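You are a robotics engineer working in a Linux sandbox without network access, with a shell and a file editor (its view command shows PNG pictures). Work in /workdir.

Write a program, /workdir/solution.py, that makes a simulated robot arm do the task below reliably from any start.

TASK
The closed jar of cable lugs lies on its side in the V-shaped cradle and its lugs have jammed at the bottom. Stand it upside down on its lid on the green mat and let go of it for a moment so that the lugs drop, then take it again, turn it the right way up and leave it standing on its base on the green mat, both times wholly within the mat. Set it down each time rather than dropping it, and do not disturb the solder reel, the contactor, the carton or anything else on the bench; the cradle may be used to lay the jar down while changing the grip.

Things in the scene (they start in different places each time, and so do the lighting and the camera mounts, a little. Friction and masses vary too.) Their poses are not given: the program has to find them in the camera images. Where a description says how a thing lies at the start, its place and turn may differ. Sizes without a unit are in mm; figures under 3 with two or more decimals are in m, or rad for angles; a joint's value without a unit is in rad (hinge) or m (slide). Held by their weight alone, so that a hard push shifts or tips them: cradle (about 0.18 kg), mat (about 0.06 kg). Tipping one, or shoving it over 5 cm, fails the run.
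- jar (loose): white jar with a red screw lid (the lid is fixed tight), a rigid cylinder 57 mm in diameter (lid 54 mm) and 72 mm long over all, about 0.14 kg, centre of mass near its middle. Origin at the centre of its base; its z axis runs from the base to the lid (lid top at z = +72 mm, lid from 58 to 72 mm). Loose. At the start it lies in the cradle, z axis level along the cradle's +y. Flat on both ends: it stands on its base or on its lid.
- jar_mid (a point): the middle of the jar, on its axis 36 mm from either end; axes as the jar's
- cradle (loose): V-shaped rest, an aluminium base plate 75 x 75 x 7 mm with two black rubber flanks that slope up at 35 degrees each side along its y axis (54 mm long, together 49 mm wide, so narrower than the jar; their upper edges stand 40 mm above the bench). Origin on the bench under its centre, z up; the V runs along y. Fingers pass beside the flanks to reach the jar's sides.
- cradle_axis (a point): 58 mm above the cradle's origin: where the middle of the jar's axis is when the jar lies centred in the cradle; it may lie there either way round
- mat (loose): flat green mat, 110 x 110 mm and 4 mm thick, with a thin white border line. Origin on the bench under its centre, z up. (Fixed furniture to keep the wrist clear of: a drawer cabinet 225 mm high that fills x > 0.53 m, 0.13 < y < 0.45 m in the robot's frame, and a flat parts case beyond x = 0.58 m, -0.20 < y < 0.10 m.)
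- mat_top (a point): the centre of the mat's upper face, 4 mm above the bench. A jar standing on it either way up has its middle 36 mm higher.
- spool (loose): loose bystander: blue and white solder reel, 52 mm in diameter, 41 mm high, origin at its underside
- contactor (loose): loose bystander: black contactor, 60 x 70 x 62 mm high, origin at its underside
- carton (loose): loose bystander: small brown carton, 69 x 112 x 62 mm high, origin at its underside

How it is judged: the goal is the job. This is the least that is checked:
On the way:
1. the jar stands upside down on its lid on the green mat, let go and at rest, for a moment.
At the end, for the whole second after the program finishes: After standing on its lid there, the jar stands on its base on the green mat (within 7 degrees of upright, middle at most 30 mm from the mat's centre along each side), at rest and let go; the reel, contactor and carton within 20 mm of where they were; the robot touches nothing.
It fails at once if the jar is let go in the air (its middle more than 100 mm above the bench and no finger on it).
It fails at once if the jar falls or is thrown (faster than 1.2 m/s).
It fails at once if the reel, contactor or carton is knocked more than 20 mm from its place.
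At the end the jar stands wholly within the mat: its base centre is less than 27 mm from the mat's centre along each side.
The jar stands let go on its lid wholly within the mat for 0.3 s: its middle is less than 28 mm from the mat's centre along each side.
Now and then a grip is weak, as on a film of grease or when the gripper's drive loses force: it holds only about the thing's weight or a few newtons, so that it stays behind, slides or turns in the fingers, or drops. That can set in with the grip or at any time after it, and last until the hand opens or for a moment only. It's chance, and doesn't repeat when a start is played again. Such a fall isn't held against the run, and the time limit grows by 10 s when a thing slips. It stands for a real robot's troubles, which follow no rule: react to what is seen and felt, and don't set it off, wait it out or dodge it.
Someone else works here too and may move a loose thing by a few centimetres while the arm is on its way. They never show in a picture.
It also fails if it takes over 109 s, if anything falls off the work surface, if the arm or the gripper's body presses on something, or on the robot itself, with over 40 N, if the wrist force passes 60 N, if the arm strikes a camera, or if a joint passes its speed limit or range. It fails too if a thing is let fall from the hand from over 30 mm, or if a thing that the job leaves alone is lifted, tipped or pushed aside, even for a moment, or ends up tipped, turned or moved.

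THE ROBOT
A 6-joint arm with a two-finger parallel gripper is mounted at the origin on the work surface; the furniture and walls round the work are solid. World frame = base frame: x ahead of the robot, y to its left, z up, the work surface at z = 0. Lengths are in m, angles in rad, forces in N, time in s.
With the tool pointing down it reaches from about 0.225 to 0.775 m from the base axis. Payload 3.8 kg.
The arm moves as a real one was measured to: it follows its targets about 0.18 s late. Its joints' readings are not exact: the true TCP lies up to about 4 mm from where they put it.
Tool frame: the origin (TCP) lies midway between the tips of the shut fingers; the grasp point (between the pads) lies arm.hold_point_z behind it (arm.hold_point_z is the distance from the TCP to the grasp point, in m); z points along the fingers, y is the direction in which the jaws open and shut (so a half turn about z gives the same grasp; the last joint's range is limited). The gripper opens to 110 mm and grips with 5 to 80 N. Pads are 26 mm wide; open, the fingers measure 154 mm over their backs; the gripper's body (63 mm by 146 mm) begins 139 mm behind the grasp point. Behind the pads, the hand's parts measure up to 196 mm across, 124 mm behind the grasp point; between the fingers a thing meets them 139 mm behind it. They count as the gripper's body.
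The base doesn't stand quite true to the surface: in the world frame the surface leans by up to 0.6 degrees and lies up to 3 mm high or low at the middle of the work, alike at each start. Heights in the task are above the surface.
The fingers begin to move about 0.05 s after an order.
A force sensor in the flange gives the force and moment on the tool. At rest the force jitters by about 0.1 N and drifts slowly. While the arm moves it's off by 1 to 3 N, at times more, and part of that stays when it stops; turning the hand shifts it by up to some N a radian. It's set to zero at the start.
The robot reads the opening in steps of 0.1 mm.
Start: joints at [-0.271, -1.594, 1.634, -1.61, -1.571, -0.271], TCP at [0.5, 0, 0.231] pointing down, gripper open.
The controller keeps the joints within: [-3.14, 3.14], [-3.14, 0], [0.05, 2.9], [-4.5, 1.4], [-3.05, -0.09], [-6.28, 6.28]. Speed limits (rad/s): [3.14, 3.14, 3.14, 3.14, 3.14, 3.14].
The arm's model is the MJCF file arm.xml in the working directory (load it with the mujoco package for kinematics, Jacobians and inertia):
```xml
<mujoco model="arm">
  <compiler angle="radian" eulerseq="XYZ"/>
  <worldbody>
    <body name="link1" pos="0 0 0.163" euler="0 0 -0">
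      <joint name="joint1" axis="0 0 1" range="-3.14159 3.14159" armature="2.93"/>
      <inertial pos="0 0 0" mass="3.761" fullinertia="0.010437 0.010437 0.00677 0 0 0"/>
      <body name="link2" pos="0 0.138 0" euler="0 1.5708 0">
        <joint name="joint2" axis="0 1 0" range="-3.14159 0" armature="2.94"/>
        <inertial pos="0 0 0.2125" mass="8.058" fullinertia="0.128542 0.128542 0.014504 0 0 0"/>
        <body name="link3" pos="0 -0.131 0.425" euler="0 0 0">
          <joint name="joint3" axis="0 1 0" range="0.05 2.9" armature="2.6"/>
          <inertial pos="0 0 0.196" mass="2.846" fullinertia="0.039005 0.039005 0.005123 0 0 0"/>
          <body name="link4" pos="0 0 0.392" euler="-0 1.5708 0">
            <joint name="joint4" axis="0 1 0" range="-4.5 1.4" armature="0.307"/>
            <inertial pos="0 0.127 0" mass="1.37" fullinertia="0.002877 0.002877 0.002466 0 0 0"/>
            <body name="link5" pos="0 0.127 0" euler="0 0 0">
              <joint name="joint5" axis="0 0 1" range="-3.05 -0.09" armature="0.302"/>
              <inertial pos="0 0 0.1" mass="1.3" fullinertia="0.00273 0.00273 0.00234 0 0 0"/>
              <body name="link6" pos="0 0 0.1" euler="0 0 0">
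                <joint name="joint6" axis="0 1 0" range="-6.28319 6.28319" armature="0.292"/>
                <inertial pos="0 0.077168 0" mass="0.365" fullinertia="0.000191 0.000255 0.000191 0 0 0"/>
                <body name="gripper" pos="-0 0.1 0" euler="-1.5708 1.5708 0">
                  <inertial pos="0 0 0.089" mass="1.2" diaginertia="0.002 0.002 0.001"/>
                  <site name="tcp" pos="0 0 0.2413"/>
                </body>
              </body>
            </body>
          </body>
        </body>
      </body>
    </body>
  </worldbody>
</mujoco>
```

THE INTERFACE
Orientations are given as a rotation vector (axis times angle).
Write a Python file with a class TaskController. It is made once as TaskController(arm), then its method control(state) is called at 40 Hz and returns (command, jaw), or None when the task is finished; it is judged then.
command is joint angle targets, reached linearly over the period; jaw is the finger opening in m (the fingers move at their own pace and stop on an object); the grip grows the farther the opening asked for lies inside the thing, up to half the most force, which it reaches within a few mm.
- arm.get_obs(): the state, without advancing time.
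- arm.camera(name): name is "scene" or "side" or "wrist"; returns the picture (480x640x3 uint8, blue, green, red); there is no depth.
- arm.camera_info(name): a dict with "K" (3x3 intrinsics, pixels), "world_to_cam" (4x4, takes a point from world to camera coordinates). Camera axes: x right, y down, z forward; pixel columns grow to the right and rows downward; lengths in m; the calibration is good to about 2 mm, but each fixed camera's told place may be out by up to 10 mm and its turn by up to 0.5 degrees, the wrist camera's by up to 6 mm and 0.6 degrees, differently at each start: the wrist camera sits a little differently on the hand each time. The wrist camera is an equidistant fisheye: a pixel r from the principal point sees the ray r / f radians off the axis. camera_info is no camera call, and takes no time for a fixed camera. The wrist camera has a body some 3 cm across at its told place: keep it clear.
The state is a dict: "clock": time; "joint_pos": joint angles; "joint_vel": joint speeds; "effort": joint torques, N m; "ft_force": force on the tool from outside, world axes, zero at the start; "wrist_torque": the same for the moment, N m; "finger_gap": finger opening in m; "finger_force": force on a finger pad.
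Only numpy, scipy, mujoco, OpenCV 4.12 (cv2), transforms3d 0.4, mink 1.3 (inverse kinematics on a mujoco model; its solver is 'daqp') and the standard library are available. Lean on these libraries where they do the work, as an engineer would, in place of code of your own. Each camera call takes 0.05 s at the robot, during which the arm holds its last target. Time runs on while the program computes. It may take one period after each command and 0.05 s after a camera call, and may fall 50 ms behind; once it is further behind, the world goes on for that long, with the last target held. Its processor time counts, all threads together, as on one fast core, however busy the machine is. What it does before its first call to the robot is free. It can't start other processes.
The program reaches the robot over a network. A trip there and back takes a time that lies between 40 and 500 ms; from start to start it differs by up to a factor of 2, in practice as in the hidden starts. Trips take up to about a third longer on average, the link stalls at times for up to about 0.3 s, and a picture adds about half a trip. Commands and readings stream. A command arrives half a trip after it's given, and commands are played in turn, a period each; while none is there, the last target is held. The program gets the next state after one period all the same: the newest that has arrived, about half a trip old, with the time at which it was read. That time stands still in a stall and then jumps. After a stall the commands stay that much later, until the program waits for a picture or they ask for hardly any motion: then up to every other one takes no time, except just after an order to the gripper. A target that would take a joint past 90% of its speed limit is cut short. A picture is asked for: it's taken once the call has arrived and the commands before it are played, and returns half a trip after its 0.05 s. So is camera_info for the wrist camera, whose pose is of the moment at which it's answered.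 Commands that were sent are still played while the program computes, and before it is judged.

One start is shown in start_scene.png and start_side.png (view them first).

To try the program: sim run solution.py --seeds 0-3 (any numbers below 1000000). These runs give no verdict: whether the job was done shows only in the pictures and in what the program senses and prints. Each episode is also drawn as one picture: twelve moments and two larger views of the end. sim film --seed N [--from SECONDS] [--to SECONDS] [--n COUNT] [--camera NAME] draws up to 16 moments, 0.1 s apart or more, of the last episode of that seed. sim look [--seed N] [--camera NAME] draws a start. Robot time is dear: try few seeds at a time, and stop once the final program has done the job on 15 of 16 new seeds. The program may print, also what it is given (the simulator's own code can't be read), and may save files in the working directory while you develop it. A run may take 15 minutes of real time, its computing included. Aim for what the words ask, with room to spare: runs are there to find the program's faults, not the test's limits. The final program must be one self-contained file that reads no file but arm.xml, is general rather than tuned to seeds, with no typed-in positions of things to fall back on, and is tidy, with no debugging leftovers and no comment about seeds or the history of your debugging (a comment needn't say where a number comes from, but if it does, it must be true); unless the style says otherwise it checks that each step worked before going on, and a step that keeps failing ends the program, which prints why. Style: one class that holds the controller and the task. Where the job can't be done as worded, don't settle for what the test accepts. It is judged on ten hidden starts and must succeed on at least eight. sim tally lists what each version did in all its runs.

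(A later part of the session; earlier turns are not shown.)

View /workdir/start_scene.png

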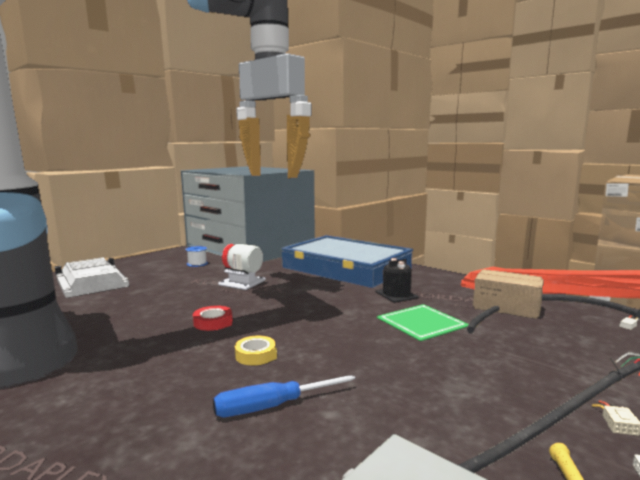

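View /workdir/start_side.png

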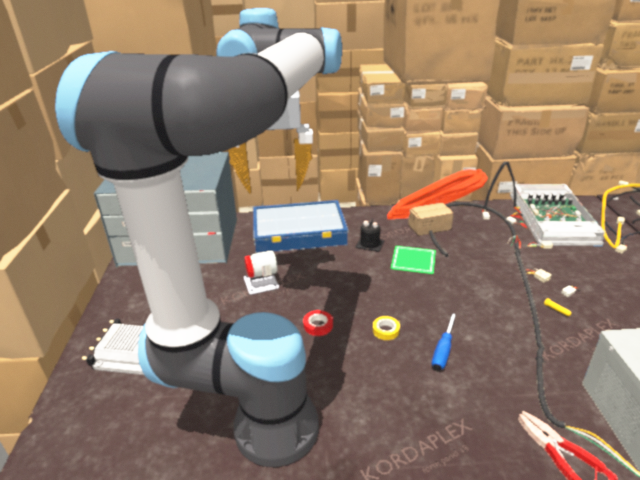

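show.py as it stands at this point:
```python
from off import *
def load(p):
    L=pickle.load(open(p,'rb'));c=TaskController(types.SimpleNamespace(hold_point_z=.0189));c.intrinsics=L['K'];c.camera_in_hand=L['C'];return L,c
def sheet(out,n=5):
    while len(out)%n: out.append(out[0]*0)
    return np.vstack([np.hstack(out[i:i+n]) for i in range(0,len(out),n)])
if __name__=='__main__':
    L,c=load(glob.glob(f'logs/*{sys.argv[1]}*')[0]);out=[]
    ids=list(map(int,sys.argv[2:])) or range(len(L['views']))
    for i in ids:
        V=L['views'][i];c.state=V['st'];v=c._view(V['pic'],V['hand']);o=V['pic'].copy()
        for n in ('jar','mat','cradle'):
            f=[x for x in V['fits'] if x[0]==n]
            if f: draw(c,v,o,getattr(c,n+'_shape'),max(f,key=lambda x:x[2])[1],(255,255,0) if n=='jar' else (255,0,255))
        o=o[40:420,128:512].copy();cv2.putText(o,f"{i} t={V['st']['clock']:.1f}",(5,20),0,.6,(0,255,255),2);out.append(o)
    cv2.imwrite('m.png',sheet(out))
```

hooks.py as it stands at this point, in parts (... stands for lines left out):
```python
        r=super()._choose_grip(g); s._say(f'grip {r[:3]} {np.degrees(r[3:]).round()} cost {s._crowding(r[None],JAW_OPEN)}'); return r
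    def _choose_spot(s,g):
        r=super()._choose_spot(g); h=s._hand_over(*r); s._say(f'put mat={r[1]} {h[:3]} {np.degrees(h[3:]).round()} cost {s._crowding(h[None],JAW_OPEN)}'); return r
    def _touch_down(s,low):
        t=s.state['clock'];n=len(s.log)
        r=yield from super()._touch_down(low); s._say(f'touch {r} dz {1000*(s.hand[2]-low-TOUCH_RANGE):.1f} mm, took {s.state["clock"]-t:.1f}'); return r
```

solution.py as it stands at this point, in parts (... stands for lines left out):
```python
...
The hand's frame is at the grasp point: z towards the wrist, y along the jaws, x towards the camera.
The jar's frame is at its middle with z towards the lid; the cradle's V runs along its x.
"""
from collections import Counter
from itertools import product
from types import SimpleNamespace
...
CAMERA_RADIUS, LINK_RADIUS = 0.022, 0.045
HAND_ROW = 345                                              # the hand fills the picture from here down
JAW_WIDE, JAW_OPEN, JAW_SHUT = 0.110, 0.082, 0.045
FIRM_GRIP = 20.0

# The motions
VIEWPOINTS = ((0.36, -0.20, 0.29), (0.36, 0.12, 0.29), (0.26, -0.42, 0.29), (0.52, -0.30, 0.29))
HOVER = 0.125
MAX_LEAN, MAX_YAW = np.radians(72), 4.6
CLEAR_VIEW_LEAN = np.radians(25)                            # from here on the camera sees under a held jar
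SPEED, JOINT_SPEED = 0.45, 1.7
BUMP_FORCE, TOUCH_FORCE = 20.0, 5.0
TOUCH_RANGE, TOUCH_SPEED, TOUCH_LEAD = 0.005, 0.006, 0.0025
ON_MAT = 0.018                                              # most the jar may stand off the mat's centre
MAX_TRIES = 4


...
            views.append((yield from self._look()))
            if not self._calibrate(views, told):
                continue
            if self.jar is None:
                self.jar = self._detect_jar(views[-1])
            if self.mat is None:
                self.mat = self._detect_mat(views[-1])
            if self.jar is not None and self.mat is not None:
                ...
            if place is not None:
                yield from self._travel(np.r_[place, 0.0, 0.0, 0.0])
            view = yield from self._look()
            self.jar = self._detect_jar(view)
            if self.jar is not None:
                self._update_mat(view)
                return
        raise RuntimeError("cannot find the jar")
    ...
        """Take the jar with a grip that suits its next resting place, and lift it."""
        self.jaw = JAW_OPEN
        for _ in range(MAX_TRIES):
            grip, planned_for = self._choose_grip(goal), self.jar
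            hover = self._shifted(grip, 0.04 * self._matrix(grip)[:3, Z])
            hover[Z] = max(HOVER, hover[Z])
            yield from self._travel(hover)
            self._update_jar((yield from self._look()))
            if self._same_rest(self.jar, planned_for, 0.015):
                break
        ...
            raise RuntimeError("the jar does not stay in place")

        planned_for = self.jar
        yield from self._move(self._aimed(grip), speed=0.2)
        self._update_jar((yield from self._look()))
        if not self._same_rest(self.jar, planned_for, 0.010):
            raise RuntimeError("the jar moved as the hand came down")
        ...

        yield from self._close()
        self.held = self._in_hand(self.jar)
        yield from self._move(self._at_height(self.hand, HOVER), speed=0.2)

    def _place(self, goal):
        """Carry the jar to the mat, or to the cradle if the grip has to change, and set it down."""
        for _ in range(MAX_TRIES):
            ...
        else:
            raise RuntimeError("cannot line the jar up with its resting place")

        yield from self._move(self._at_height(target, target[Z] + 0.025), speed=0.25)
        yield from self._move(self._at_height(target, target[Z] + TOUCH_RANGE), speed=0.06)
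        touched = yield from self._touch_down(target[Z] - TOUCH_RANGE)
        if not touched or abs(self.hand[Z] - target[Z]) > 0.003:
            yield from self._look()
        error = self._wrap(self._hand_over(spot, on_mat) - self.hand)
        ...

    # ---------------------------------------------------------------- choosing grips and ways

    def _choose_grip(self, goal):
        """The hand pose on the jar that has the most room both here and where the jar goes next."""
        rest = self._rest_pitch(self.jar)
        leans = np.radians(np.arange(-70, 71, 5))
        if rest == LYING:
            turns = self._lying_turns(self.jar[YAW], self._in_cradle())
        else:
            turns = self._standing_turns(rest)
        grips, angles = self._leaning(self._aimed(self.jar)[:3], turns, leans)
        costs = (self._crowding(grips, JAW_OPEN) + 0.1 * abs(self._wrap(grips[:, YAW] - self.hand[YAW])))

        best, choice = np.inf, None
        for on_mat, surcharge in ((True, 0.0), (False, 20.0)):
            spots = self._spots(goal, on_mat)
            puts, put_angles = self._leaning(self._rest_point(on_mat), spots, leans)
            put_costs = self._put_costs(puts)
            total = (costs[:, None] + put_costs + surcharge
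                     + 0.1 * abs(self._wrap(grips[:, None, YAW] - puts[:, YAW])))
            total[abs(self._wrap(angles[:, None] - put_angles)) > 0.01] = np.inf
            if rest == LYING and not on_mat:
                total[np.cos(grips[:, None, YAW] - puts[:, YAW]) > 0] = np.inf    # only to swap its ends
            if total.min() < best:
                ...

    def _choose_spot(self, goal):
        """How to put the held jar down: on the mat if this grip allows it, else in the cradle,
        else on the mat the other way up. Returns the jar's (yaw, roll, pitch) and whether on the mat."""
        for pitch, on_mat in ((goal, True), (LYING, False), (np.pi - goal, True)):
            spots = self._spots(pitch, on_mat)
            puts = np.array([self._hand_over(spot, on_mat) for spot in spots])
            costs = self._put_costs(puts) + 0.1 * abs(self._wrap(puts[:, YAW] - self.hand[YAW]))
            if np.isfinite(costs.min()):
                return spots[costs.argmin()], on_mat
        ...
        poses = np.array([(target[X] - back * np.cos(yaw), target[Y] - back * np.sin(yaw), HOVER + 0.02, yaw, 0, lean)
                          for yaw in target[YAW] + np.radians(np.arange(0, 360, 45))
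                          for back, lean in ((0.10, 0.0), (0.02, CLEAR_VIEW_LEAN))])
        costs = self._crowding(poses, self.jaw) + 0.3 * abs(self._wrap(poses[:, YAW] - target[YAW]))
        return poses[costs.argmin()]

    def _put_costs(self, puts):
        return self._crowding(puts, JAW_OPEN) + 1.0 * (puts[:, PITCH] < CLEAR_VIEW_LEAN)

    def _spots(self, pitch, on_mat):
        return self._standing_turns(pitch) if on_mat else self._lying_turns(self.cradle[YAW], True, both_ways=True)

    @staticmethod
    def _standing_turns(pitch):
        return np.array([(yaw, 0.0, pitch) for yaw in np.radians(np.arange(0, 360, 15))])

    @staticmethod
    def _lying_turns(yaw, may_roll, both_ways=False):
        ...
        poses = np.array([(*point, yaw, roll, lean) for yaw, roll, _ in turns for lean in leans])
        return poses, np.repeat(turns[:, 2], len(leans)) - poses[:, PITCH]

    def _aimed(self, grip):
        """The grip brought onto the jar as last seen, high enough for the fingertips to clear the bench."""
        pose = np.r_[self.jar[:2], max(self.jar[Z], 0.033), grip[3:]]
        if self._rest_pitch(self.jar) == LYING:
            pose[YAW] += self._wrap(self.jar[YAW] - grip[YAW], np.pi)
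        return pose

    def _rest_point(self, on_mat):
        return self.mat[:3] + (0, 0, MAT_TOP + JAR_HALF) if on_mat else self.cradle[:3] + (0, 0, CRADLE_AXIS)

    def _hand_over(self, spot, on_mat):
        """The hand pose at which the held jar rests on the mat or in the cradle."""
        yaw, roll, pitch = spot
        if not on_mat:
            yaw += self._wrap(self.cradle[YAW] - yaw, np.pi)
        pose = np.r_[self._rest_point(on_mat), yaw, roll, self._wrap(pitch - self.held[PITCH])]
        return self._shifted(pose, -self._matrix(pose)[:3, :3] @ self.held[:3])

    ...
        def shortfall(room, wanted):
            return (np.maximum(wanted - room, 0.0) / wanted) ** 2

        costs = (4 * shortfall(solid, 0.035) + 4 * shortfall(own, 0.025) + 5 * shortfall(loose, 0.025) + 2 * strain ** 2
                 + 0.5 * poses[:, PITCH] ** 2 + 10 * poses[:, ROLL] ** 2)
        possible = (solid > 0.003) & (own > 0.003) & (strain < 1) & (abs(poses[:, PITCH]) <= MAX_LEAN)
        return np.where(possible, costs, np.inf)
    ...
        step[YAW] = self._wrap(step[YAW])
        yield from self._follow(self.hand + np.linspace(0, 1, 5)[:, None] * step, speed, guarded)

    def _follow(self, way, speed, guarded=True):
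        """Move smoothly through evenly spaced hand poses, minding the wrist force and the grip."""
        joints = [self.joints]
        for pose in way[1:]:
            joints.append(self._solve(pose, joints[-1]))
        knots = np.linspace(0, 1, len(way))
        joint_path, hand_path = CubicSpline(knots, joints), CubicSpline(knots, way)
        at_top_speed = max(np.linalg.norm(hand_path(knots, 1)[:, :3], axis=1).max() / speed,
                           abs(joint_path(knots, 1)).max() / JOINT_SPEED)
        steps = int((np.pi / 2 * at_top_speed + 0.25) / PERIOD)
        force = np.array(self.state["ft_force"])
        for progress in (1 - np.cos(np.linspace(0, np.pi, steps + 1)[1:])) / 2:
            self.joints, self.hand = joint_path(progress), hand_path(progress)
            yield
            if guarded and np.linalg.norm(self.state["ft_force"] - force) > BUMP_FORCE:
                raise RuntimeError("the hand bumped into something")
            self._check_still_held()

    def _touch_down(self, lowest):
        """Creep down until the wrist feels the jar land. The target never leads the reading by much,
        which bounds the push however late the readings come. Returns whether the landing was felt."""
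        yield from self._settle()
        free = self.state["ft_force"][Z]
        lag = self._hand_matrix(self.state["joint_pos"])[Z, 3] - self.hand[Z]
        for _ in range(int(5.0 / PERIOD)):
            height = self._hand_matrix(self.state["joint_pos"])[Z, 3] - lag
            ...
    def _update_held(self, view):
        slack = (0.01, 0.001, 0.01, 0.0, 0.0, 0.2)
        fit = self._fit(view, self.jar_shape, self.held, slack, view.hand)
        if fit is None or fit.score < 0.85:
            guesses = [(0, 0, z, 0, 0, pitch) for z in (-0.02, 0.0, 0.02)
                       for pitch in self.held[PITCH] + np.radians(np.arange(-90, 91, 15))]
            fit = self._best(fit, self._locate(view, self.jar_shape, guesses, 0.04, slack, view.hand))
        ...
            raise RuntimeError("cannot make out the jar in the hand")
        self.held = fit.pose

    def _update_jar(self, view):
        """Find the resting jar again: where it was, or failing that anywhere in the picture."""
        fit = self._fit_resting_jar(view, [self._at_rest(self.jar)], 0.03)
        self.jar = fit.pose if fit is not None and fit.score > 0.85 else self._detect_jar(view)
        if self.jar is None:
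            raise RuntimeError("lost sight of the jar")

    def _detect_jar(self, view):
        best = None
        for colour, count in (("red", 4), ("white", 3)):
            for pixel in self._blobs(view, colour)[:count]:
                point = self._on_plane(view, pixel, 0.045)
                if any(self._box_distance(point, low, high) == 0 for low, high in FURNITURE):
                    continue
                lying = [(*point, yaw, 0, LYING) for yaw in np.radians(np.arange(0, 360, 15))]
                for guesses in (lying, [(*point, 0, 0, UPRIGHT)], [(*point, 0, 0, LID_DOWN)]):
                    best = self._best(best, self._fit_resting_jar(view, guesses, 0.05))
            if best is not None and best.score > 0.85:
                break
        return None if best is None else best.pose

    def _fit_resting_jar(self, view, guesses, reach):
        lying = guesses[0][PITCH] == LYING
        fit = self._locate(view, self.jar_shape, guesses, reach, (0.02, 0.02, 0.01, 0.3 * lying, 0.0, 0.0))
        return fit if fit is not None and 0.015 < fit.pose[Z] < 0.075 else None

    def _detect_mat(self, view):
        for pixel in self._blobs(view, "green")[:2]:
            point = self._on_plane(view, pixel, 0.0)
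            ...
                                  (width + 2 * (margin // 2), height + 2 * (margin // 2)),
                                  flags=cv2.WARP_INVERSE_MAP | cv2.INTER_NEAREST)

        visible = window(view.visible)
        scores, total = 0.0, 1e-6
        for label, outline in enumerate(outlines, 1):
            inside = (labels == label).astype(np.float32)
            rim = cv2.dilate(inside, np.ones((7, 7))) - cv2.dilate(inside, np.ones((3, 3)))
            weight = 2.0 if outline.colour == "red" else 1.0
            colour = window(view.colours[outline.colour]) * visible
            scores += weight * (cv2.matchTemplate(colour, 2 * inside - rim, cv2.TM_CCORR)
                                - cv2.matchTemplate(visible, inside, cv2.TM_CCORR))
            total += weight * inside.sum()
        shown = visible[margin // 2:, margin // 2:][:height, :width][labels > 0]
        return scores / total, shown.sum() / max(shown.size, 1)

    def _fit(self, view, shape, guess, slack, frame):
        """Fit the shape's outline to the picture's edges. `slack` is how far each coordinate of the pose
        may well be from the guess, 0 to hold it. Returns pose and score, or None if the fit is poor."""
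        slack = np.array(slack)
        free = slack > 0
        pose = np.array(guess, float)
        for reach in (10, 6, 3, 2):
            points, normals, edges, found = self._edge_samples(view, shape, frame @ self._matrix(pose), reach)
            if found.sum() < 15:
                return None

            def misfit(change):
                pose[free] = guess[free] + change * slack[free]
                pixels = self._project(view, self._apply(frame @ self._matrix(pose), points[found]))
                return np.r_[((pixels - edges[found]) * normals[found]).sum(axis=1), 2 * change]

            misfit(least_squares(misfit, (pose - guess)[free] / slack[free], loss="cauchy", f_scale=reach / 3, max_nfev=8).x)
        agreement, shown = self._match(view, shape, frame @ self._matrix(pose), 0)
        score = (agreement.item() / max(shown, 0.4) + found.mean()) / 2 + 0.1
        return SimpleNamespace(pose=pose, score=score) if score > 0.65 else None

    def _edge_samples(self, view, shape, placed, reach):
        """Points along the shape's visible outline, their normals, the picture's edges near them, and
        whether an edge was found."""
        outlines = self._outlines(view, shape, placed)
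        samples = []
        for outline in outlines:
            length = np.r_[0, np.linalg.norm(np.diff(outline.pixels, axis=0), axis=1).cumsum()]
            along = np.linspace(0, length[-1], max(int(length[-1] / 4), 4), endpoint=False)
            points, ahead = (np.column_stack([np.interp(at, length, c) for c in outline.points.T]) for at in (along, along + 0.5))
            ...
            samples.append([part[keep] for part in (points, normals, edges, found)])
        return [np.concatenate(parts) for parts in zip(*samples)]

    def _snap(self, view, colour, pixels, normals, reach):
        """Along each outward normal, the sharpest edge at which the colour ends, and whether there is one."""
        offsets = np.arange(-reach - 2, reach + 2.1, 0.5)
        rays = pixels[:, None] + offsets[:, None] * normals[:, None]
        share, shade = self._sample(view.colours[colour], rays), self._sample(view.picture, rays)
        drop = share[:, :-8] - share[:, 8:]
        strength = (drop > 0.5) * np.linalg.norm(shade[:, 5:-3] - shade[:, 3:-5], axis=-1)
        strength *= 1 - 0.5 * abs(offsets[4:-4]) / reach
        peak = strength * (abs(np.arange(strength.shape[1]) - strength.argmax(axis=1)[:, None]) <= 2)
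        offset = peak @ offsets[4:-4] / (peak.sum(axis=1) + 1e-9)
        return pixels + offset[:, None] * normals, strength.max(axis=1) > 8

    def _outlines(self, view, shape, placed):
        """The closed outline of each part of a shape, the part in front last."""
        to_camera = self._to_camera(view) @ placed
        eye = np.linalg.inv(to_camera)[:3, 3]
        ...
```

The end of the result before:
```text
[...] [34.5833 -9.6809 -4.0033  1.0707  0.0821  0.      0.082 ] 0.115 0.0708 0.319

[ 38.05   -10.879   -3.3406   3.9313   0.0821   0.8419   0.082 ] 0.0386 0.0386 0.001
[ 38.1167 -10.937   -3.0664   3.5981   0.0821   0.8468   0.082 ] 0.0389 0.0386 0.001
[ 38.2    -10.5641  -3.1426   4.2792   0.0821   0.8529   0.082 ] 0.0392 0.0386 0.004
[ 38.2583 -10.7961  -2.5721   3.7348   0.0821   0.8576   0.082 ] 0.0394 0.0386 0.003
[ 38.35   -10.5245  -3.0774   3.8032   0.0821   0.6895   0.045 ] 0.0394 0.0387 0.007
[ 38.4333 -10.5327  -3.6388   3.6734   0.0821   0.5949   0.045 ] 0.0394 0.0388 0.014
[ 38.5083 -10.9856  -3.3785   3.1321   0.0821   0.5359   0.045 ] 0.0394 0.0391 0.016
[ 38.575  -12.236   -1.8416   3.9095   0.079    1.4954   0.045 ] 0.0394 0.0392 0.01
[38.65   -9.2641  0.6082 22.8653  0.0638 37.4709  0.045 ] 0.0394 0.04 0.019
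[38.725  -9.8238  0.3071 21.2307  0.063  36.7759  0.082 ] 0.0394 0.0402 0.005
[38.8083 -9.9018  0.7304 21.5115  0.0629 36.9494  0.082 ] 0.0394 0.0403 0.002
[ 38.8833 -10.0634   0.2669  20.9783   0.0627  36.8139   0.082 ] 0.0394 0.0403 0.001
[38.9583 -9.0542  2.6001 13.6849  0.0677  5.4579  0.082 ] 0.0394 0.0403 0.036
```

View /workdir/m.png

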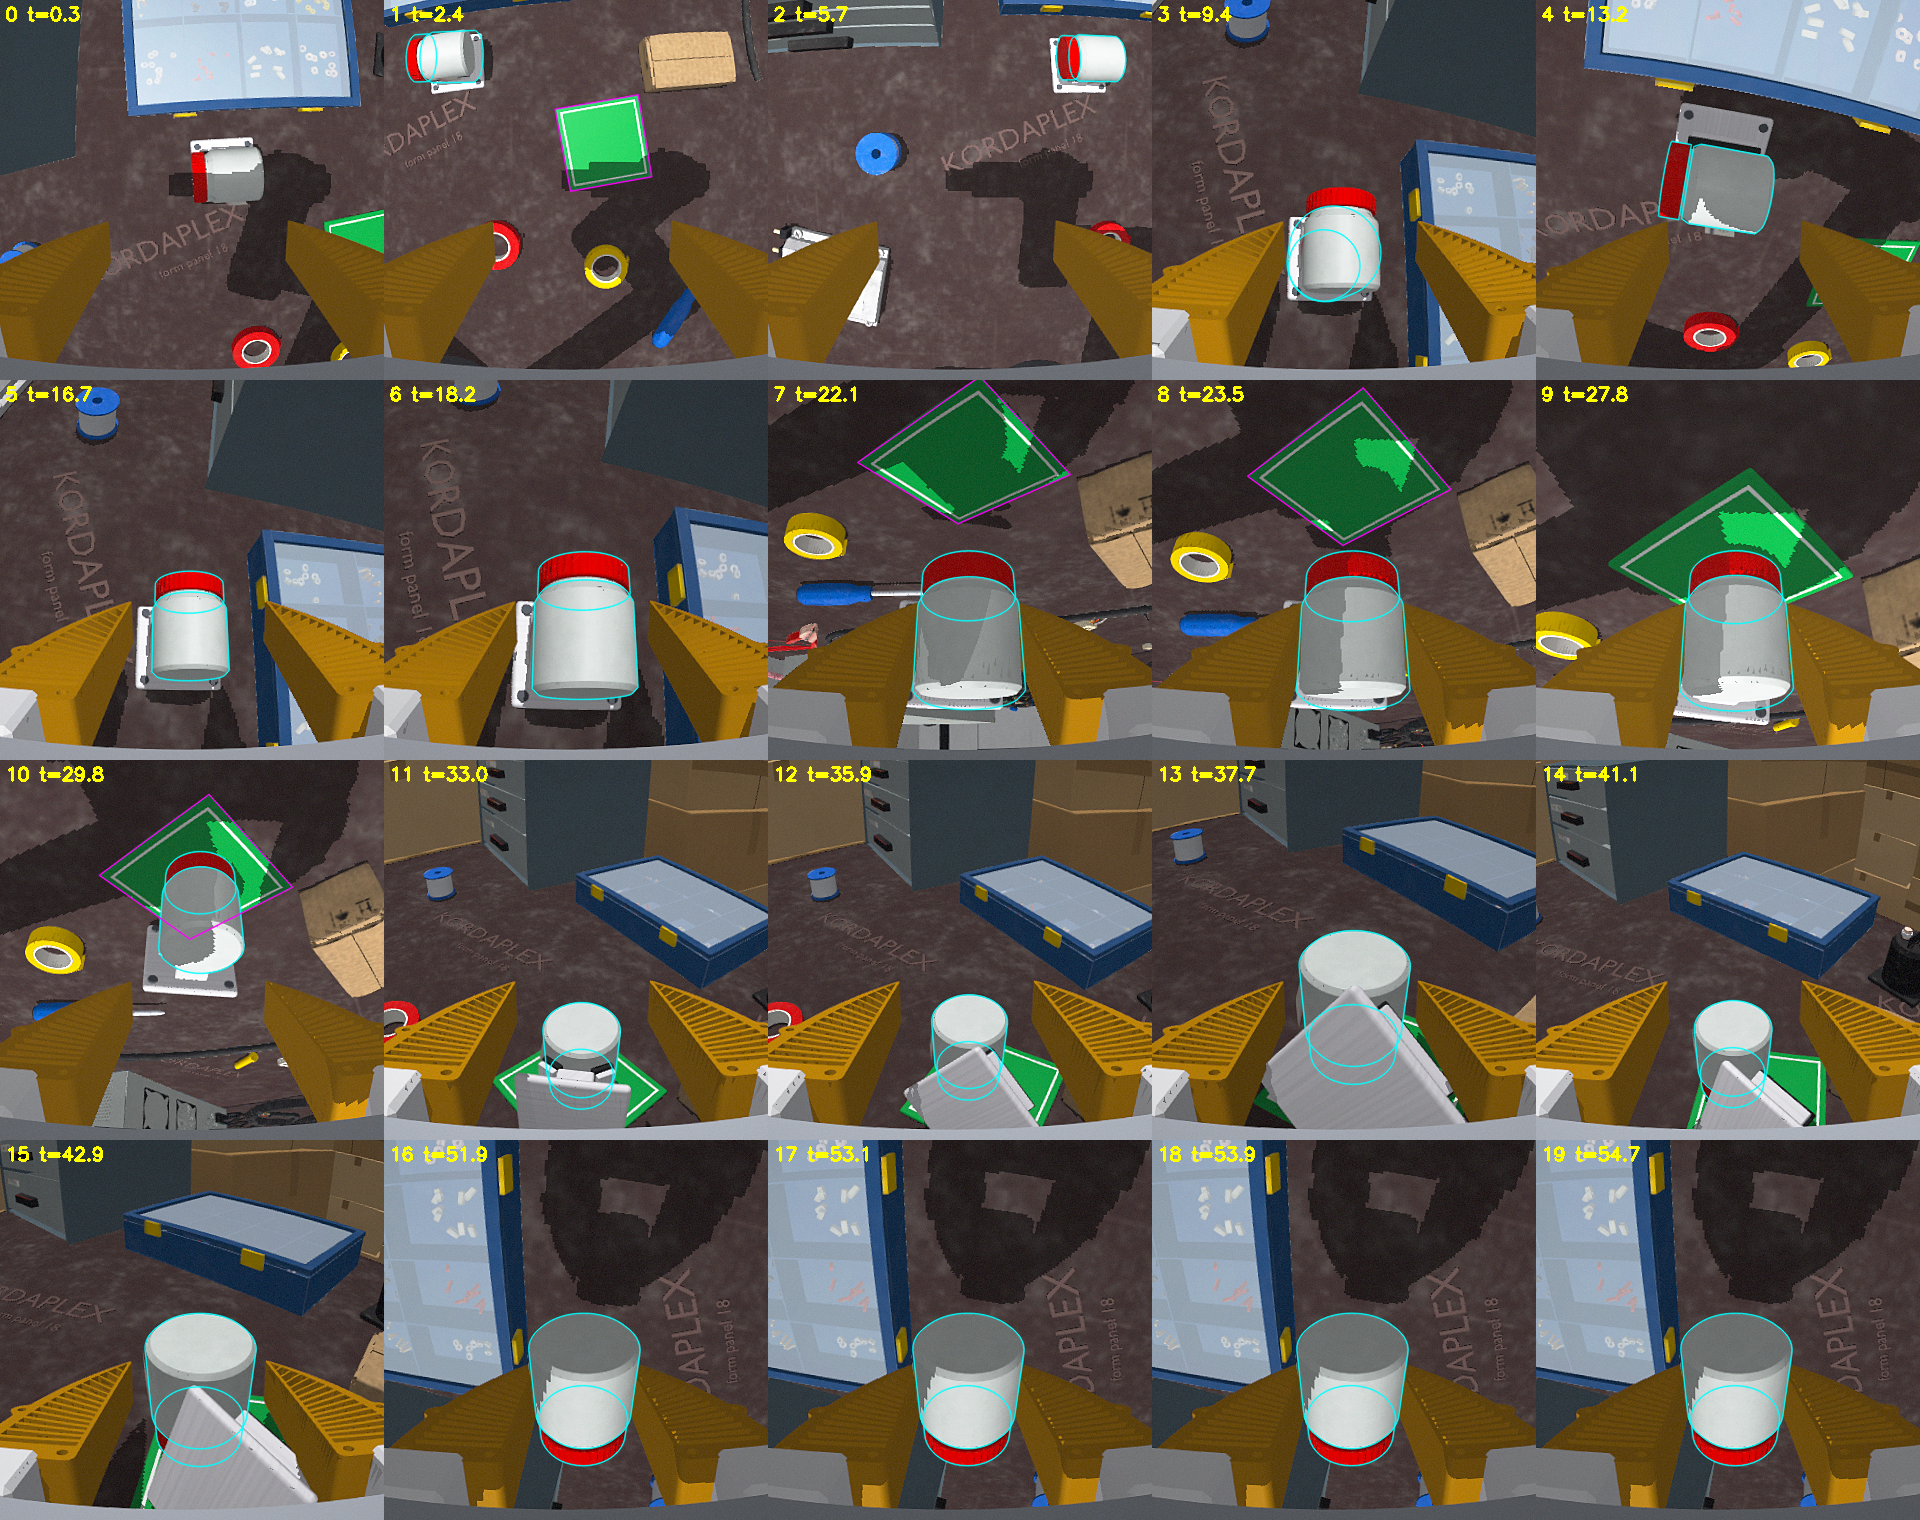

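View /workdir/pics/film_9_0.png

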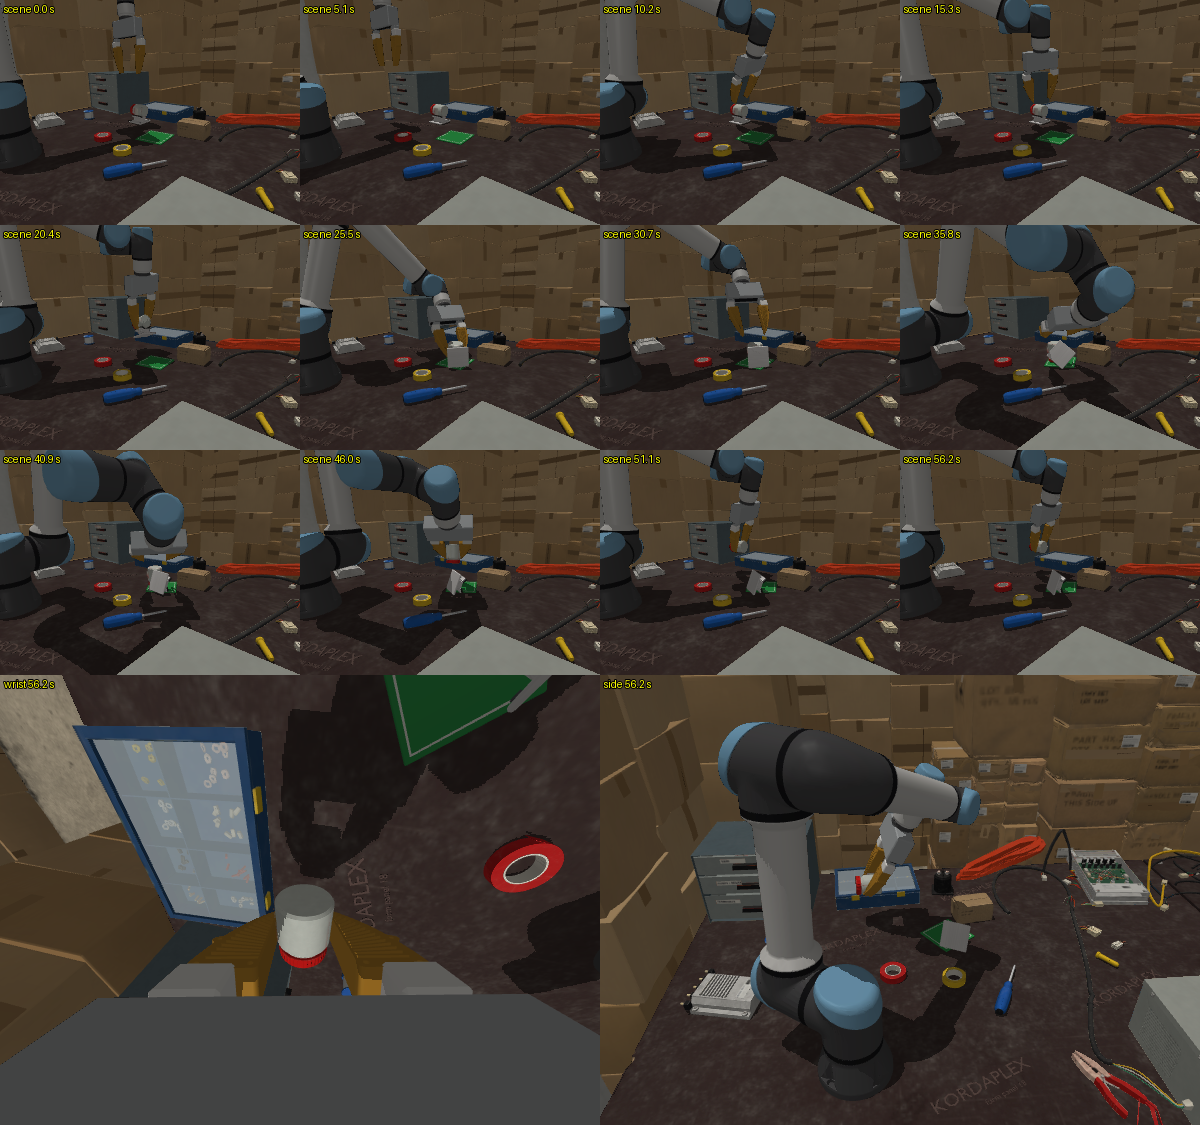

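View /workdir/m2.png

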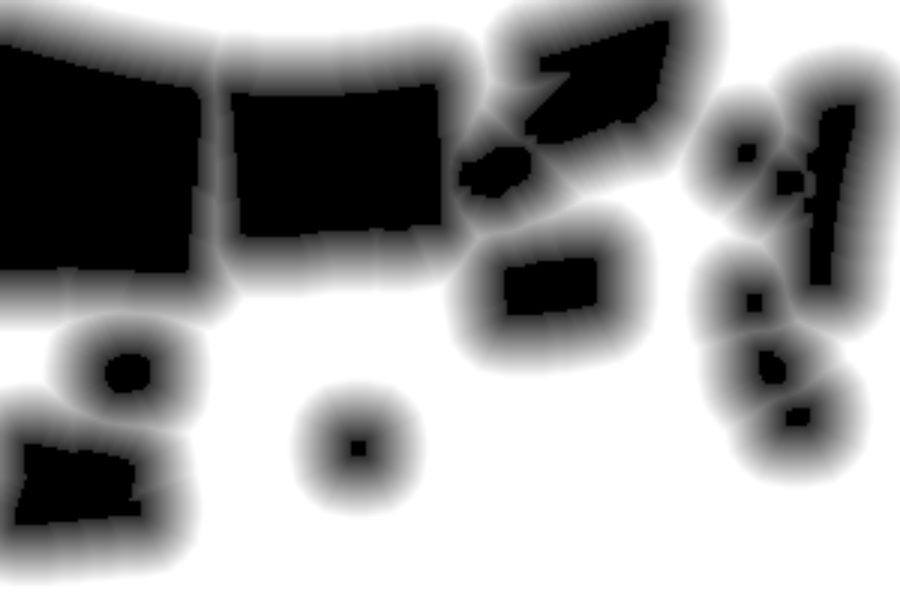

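```bash
cd /workdir; cat > ed.py <<'E'
class Ed:
    def __init__(s): s.s=open('/workdir/solution.py').read()
    def rep(s,a,b):
        assert s.s.count(a)==1,(s.s.count(a),a)
        s.s=s.s.replace(a,b)
    def fn(s,name,new):
        import re
        m=re.search(r'(    @staticmethod\n)?    def '+name+r'\(.*?\n(?=\n    (def |@|# ---))',s.s,re.S); assert m,name
        s.s=s.s[:m.start()]+(new.strip('\n')+'\n' if new else '')+s.s[m.end()+(0 if new else 1):]
    def save(s): open('/workdir/solution.py','w').write(s.s)
E
python - <<'E'
from ed import Ed
e=Ed()
e.rep("from collections import Counter","from collections import Counter, deque")
e.rep("FIRM_GRIP = 20.0","FIRM_GRIP = 20.0\nGRIP_SHY = 0.007                                            # keeps the fingertips above the cradle's flanks")
e.rep("SPEED, JOINT_SPEED = 0.45, 1.7","SPEED, JOINT_SPEED, RAMP_TIME = 0.35, 1.8, 0.5")
e.rep("BUMP_FORCE, TOUCH_FORCE = 20.0, 5.0","BUMP_FORCE, TOUCH_FORCE = 15.0, 4.0")
e.fn('_choose_grip','''
    def _choose_grip(self, goal):
        """The hand pose on the jar that has the most room both here and where the jar goes next."""
        rest = self._rest_pitch(self.jar)
        ways_round = [(self.jar[YAW], LYING), (self.jar[YAW] + np.pi, -LYING)]
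        grips, angles = self._leaning(self.jar[:3], ways_round if rest == LYING else self._spots(rest, True))
        costs = self._crowding(grips, JAW_OPEN) + TURN_COST * abs(self._wrap(grips[:, YAW] - self.hand[YAW]))

        best, choice = np.inf, None
        for on_mat, surcharge in ((True, 0.0), (False, 20.0)):
            puts, put_angles = self._leaning(self._rest_point(on_mat), self._spots(goal, on_mat))
            turns = abs(self._wrap(grips[:, None, YAW] - puts[:, YAW]))
            total = costs[:, None] + self._put_costs(puts) + TURN_COST * turns + surcharge
            total[abs(self._wrap(angles[:, None] - put_angles)) > 0.01] = np.inf
            if total.min() < best:
                best, choice = total.min(), grips[total.min(axis=1).argmin()]
        if choice is None:
            raise RuntimeError("there is no room to take the jar")
        return choice
''')
e.rep("MAX_TRIES = 4","TURN_COST = 0.25                                            # per radian, against the cost of crowding\nMAX_TRIES = 4")
e.rep("+ 0.1 * abs(self._wrap(puts[:, YAW] - self.hand[YAW]))","+ TURN_COST * abs(self._wrap(puts[:, YAW] - self.hand[YAW]))")
e.rep("+ 0.3 * abs(self._wrap(poses[:, YAW] - target[YAW]))","+ TURN_COST * abs(self._wrap(poses[:, YAW] - target[YAW]))")
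e.rep("the jar's (yaw, roll, pitch) and","the jar's (yaw, pitch) and")
e.fn('_spots','''
    def _spots(self, pitch, on_mat):
        """The (yaw, pitch) that the jar may take standing at that pitch, or lying in the cradle."""
        if on_mat:
            return [(yaw, pitch) for yaw in np.radians(np.arange(0, 360, 15))]
        return list(product(self.cradle[YAW] + np.array([0, np.pi]), (LYING, -LYING)))
''')
e.fn('_standing_turns','');e.fn('_lying_turns','')
e.fn('_leaning','''
    def _leaning(self, middle, spots):
        """All hand poses on a jar at `middle` turned as in `spots`, and the jar's pitch in the hand for each."""
        leans = np.radians(np.arange(-70, 71, 5))
        poses = np.array([self._grip_on(middle, yaw, pitch, lean) for yaw, pitch in spots for lean in leans])
        return poses, np.repeat([pitch for _, pitch in spots], len(leans)) - poses[:, PITCH]

    @staticmethod
    def _grip_on(middle, yaw, pitch, lean):
        """The hand pose for a grip across the jar's middle, a little short of its axis."""
        shy = GRIP_SHY * np.sign(np.sin(lean - pitch).round(3))
        ahead, up = shy * np.cos(pitch), -shy * np.sin(pitch)
        return np.array([middle[X] + ahead * np.cos(yaw), middle[Y] + ahead * np.sin(yaw), middle[Z] + up, yaw, 0.0, lean])
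''')
e.fn('_aimed','''
    def _aimed(self, grip):
        """The grip brought onto the jar as last seen."""
        yaw, pitch = grip[YAW], self._rest_pitch(self.jar)
        if pitch == LYING:
            yaw += self._wrap(self.jar[YAW] - yaw, np.pi)
        return self._grip_on(self.jar[:3], yaw, pitch, grip[PITCH])
''')
e.rep("yaw, roll, pitch = spot","yaw, pitch = spot")
e.rep("np.r_[self._rest_point(on_mat), yaw, roll,","np.r_[self._rest_point(on_mat), yaw, 0.0,")
e.rep('''2 * strain ** 2
                 + 0.5 * poses[:, PITCH] ** 2 + 10 * poses[:, ROLL] ** 2)''','''2 * strain ** 2
                 + 0.5 * poses[:, PITCH] ** 2)''')
e.fn('_follow','''
    def _follow(self, way, speed, guarded=True):
        """Move smoothly through the hand poses, minding the wrist force and the grip."""
        joints = [self.joints]
        for pose in way[1:]:
            joints.append(self._solve(pose, joints[-1]))
        legs = np.maximum(np.linalg.norm(np.diff(way[:, :3], axis=0), axis=1) / speed,
                          abs(np.diff(joints, axis=0)).max(axis=1) / JOINT_SPEED)
        knots = np.r_[0, np.cumsum(legs + 1e-4)]
        joint_path, hand_path = CubicSpline(knots, joints), CubicSpline(knots, way)
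        pace = np.convolve(np.ones(int(knots[-1] / PERIOD) + 1), np.hanning(int(RAMP_TIME / PERIOD) + 2)[1:-1])
        recent = deque([self.state["ft_force"]], maxlen=20)     # the sensor's zero wanders as the hand turns
        for progress in knots[-1] * pace.cumsum() / pace.sum():
            self.joints, self.hand = joint_path(progress), hand_path(progress)
            yield
            recent.append(np.array(self.state["ft_force"]))
            if guarded and np.linalg.norm(recent[-1] - recent[0]) > BUMP_FORCE:
                raise RuntimeError("the hand bumped into something")
            self._check_still_held()
''')
e.rep("def _touch_down(self, lowest):","def _touch_down(self, lowest, force_aloft):")
e.rep('''free = self.state["ft_force"][Z]
''','''free = min(self.state["ft_force"][Z], force_aloft + TOUCH_FORCE)
''')
e.rep('''        yield from self._move(self._at_height(target, target[Z] + 0.025), speed=0.25)
        yield from self._move(self._at_height(target, target[Z] + TOUCH_RANGE), speed=0.06)
        touched = yield from self._touch_down(target[Z] - TOUCH_RANGE)
''','''        force_aloft = self.state["ft_force"][Z]
        yield from self._move(self._at_height(target, target[Z] + 0.025), speed=0.2)
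        yield from self._move(self._at_height(target, target[Z] + TOUCH_RANGE), speed=0.05)
        touched = yield from self._touch_down(target[Z] - TOUCH_RANGE, force_aloft)
''')
e.rep("speed=0.2)\n        self._update_jar","speed=0.13)\n        self._update_jar")
e.rep("HOVER), speed=0.2)\n\n    def _place","HOVER), speed=0.15)\n\n    def _place")
# perception
e.fn('_update_jar','''
    def _update_jar(self, view):
        """Find the resting jar again: where it was, or failing that anywhere in the picture."""
        fit = self._fit_resting_jar(view, [self._at_rest(self.jar)], 0.03)
        if fit is None or fit.score < GOOD_FIT:
            fit = self._best(fit, self._detect_jar(view))
        self.jar = fit and fit.pose
        if self.jar is None:
            raise RuntimeError("lost sight of the jar")
''')
e.fn('_detect_jar','''
    def _detect_jar(self, view):
        """The best fit of the jar at the red and white patches: in the cradle, lying loose or on either end."""
        yaws = np.radians(np.arange(0, 360, 15))
        rests = ((CRADLE_AXIS, LYING, yaws), (JAR_RADIUS, LYING, yaws), (JAR_HALF, UPRIGHT, [0]), (JAR_HALF, LID_DOWN, [0]))
        best = None
        for pixel in self._blobs(view, "red")[:4] + self._blobs(view, "white")[:3]:
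            for height, pitch, turns in rests:
                point = self._on_plane(view, pixel, height)
                if all(self._box_distance(point, low, high) > 0 for low, high in FURNITURE):
                    best = self._best(best, self._fit_resting_jar(view, [(*point, yaw, 0, pitch) for yaw in turns], 0.05))
            if best is not None and best.score > GOOD_FIT:
                break
        return best
''')
e.fn('_fit_resting_jar','''
    def _fit_resting_jar(self, view, guesses, reach):
        lying = guesses[0][PITCH] == LYING
        fit = self._locate(view, self.jar_shape, guesses, reach, (0.02, 0.02, 0.003, 0.3 * lying, 0.0, 0.0))
        return fit if fit is not None and abs(fit.pose[Z] - guesses[0][Z]) < 0.012 else None
''')
e.rep('''            if self.jar is None:
                self.jar = self._detect_jar(views[-1])
''','''            if self.jar is None and (fit := self._detect_jar(views[-1])):
                self.jar = fit.pose
''')
e.rep('''            self.jar = self._detect_jar(view)
            if self.jar is not None:
''','''            if fit := self._detect_jar(view):
                self.jar = fit.pose
''')
e.rep("fit.score < 0.85:\n            guesses","fit.score < GOOD_FIT:\n            guesses")
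e.rep("MAX_TRIES = 4","FAIR_FIT, GOOD_FIT = 0.7, 0.85\nMAX_TRIES = 4")
a=e.s.index("        visible = window(view.visible)");b=e.s.index("    def _edge_samples")
e.s=e.s[:a]+'''        visible = window(view.visible)
        unshifted = visible[margin // 2:, margin // 2:][:height, :width]
        scores, total, shown = 0.0, 1e-6, 0.0
        for label, outline in enumerate(outlines, 1):
            inside = (labels == label).astype(np.float32)
            rim = cv2.dilate(inside, np.ones((7, 7))) - cv2.dilate(inside, np.ones((3, 3)))
            rim *= 1.0 if outline.colour in ("red", "green") else 0.3
            colour = window(view.colours[outline.colour]) * visible
            weight = 1 / np.sqrt(inside.sum() + 50)
            scores += weight * (cv2.matchTemplate(colour, 2 * inside - rim, cv2.TM_CCORR)
                                - cv2.matchTemplate(visible, inside, cv2.TM_CCORR))
            total += weight * inside.sum()
            shown += weight * (inside * unshifted).sum()
        return scores / total, shown / total

    def _fit(self, view, shape, guess, slack, frame):
        """Fit the shape's outline to the picture's edges. `slack` is how far each coordinate of the pose
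        may well be from the guess, 0 to hold it. Returns pose and score, or None if the fit is poor."""
        slack = np.array(slack)
        free = slack > 0
        pose = np.array(guess, float)
        for reach in (5, 4, 3, 2):
            points, normals, edges, found = self._edge_samples(view, shape, frame @ self._matrix(pose), reach)
            if found.sum() < 15:
                return None

            def offsets(change):
                pose[free] = guess[free] + change * slack[free]
                pixels = self._project(view, self._apply(frame @ self._matrix(pose), points[found]))
                return ((pixels - edges[found]) * normals[found]).sum(axis=1)

            def misfit(change):
                errors = offsets(change)
                return np.r_[errors * np.sqrt(60 / len(errors) / (1 + (2 * errors / reach) ** 2)), change]

            errors = offsets(least_squares(misfit, (pose - guess)[free] / slack[free], method="lm", xtol=1e-3, ftol=1e-3).x)
        agreement, shown = self._match(view, shape, frame @ self._matrix(pose), 0)
        score = (agreement.item() / max(shown, 0.4) + (abs(errors) < 1.2).sum() / len(found)) / 2
        return SimpleNamespace(pose=pose, score=score) if score > FAIR_FIT else None

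'''+e.s[b:]
e.fn('_snap','''
    def _snap(self, view, colour, pixels, normals, reach):
        """Along each outward normal, the likeliest edge of a patch of the colour, and whether there is one.
        White may border on white, so there a mere change of shade counts too, though for less."""
        offsets = np.arange(-reach - 2, reach + 2.1, 0.5)
        rays = pixels[:, None] + offsets[:, None] * normals[:, None]
        share, shade = self._sample(view.colours[colour], rays), self._sample(view.picture, rays)
        inner, outer, offsets = share[:, :-8], share[:, 8:], offsets[4:-4]
        contrast = np.linalg.norm(shade[:, 5:-3] - shade[:, 3:-5], axis=-1)
        contrast *= (contrast > 15) * np.maximum(inner - outer > 0.5, 0.5 * (inner > 0.5) * (colour == "white"))
        best = (np.sqrt(contrast) * (1 - 0.5 * abs(offsets) / reach)).argmax(axis=1)
        peak = contrast * (abs(offsets - offsets[best, None]) <= 1)
        return pixels + (peak @ offsets / (peak.sum(axis=1) + 1e-9))[:, None] * normals, peak.any(axis=1)
''')
e.save()
E
sed -i 's/def _touch_down(s,low)/def _touch_down(s,low,f)/; s/_touch_down(low)/_touch_down(low,f)/' hooks.py
cat > replay.py <<'E'
from show import *
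for p in sys.argv[1:]:
  L,c=load(glob.glob(f'logs/*{p}*')[0])
  fs=lambda f:f and (f.pose,round(float(f.score),2))
  for i,V in enumerate(L['views']):
    c.state=V['st'];v=c._view(V['pic'],V['hand']);t=time.process_time()
    if V['held'] is None:
        f=c._detect_jar(v);print(i,'det',fs(f),'upd',V['jar'] is not None and fs(c._fit_resting_jar(v,[c._at_rest(V['jar'])],.03)),round(time.process_time()-t,2))
    else:
        c.held=V['held']; c._update_held(v); print(i,'held',V['held'],fs(c._fit(v,c.jar_shape,c.held,(.01,.001,.01,0,0,.2),v.hand)),round(time.process_time()-t,2))
E
export OMP_NUM_THREADS=1 OPENBLAS_NUM_THREADS=1; python replay.py 18328
python - <<'E'
from show import *
L,c=load(glob.glob('logs/18328*')[0]);V=L['views'][13];c.state=V['st'];v=c._view(V['pic'],V['hand'])
b=c._on_plane(v,np.array([1503-1152+128,947-760+40.]),0)
print(b,[(h,c._project(v,b+[0,0,h])) for h in (.04,.05,.06)],(1508-1152+128,910-760+40))
E
```

```text
0 det (array([ 0.519 , -0.0319,  0.0559,  1.6385,  0.    ,  1.5708]), 0.81) upd False 1.81
1 det (array([ 0.5214, -0.0327,  0.0552,  1.6393,  0.    ,  1.5708]), 0.86) upd False 1.16
2 det (array([ 0.5181, -0.032 ,  0.0551,  1.6357,  0.    ,  1.5708]), 0.86) upd False 0.57
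3 det (array([ 0.5189, -0.0332,  0.0543,  1.6489,  0.    ,  1.5708]), 0.85) upd (array([ 0.5193, -0.0302,  0.0512,  1.6538,  0.    ,  1.5708]), 0.75) 0.9
4 det (array([ 0.5183, -0.0329,  0.0563,  1.6337,  0.    ,  1.5708]), 0.84) upd None 1.11
5 det (array([ 0.5189, -0.033 ,  0.054 ,  1.6475,  0.    ,  1.5708]), 0.86) upd (array([ 0.519 , -0.0329,  0.0537,  1.649 ,  0.    ,  1.5708]), 0.86) 1.12
6 det (array([ 0.5191, -0.0334,  0.0561,  1.6474,  0.    ,  1.5708]), 0.87) upd (array([ 0.5193, -0.0328,  0.0551,  1.6508,  0.    ,  1.5708]), 0.87) 0.36
7 held [0.0006 0.     0.0002 0.     0.     2.1806] (array([ 0.0015, -0.0006,  0.0083,  0.    ,  0.    ,  2.3537]), 0.92) 0.07
8 held [ 0.0015 -0.0006  0.0075  0.      0.      2.3476] (array([ 0.0016, -0.0006,  0.0089,  0.    ,  0.    ,  2.3582]), 0.92) 0.06
9 held [ 0.0016 -0.0006  0.0084  0.      0.      2.357 ] (array([ 0.0018, -0.0002,  0.0082,  0.    ,  0.    ,  2.4079]), 0.94) 0.07
10 det (array([ 0.4117, -0.232 ,  0.0383,  0.    ,  0.    ,  3.1416]), 0.85) upd (array([ 0.412 , -0.2315,  0.0389, -2.0944,  0.    ,  3.1416]), 0.86) 0.62
11 det (array([ 0.4132, -0.2292,  0.0376,  0.    ,  0.    ,  3.1416]), 0.89) upd (array([ 0.413 , -0.2295,  0.038 , -2.0944,  0.    ,  3.1416]), 0.89) 0.95
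12 det (array([ 0.4209, -0.2215,  0.0378,  0.    ,  0.    ,  3.1416]), 0.95) upd (array([ 0.4206, -0.2221,  0.0383, -2.0944,  0.    ,  3.1416]), 0.96) 0.99
13 det None upd None 1.08
14 det (array([ 0.425 , -0.2183,  0.0385,  0.    ,  0.    ,  3.1416]), 0.93) upd (array([ 0.4238, -0.2193,  0.0399,  0.    ,  0.    ,  3.1416]), 0.97) 1.05
15 det (array([ 0.4255, -0.2186,  0.0393,  0.    ,  0.    ,  3.1416]), 0.8) upd (array([ 0.4253, -0.2187,  0.0394,  0.    ,  0.    ,  3.1416]), 0.79) 1.74
16 held [-0.      0.      0.      0.      0.     -2.0071] (array([-0.    , -0.0003, -0.002 ,  0.    ,  0.    , -2.0281]), 0.96) 0.06
17 held [-0.     -0.0003 -0.0019  0.      0.     -2.0293] (array([-0.0001, -0.0003, -0.0021,  0.    ,  0.    , -2.024 ]), 0.96) 0.07
18 held [-0.     -0.0003 -0.002   0.      0.     -2.0299] (array([-0.    , -0.0003, -0.002 ,  0.    ,  0.    , -2.0244]), 0.96) 0.07
19 held [-0.     -0.0003 -0.0019  0.      0.     -2.0302] (array([-0.    , -0.0003, -0.0019,  0.    ,  0.    , -2.0308]), 0.96) 0.06
[ 0.6087 -0.1882  0.    ] [(0.04, array([488.6378, 189.9109])), (0.05, array([491.0376, 179.9924])), (0.06, array([493.4207, 169.8218]))] (484, 190)
```

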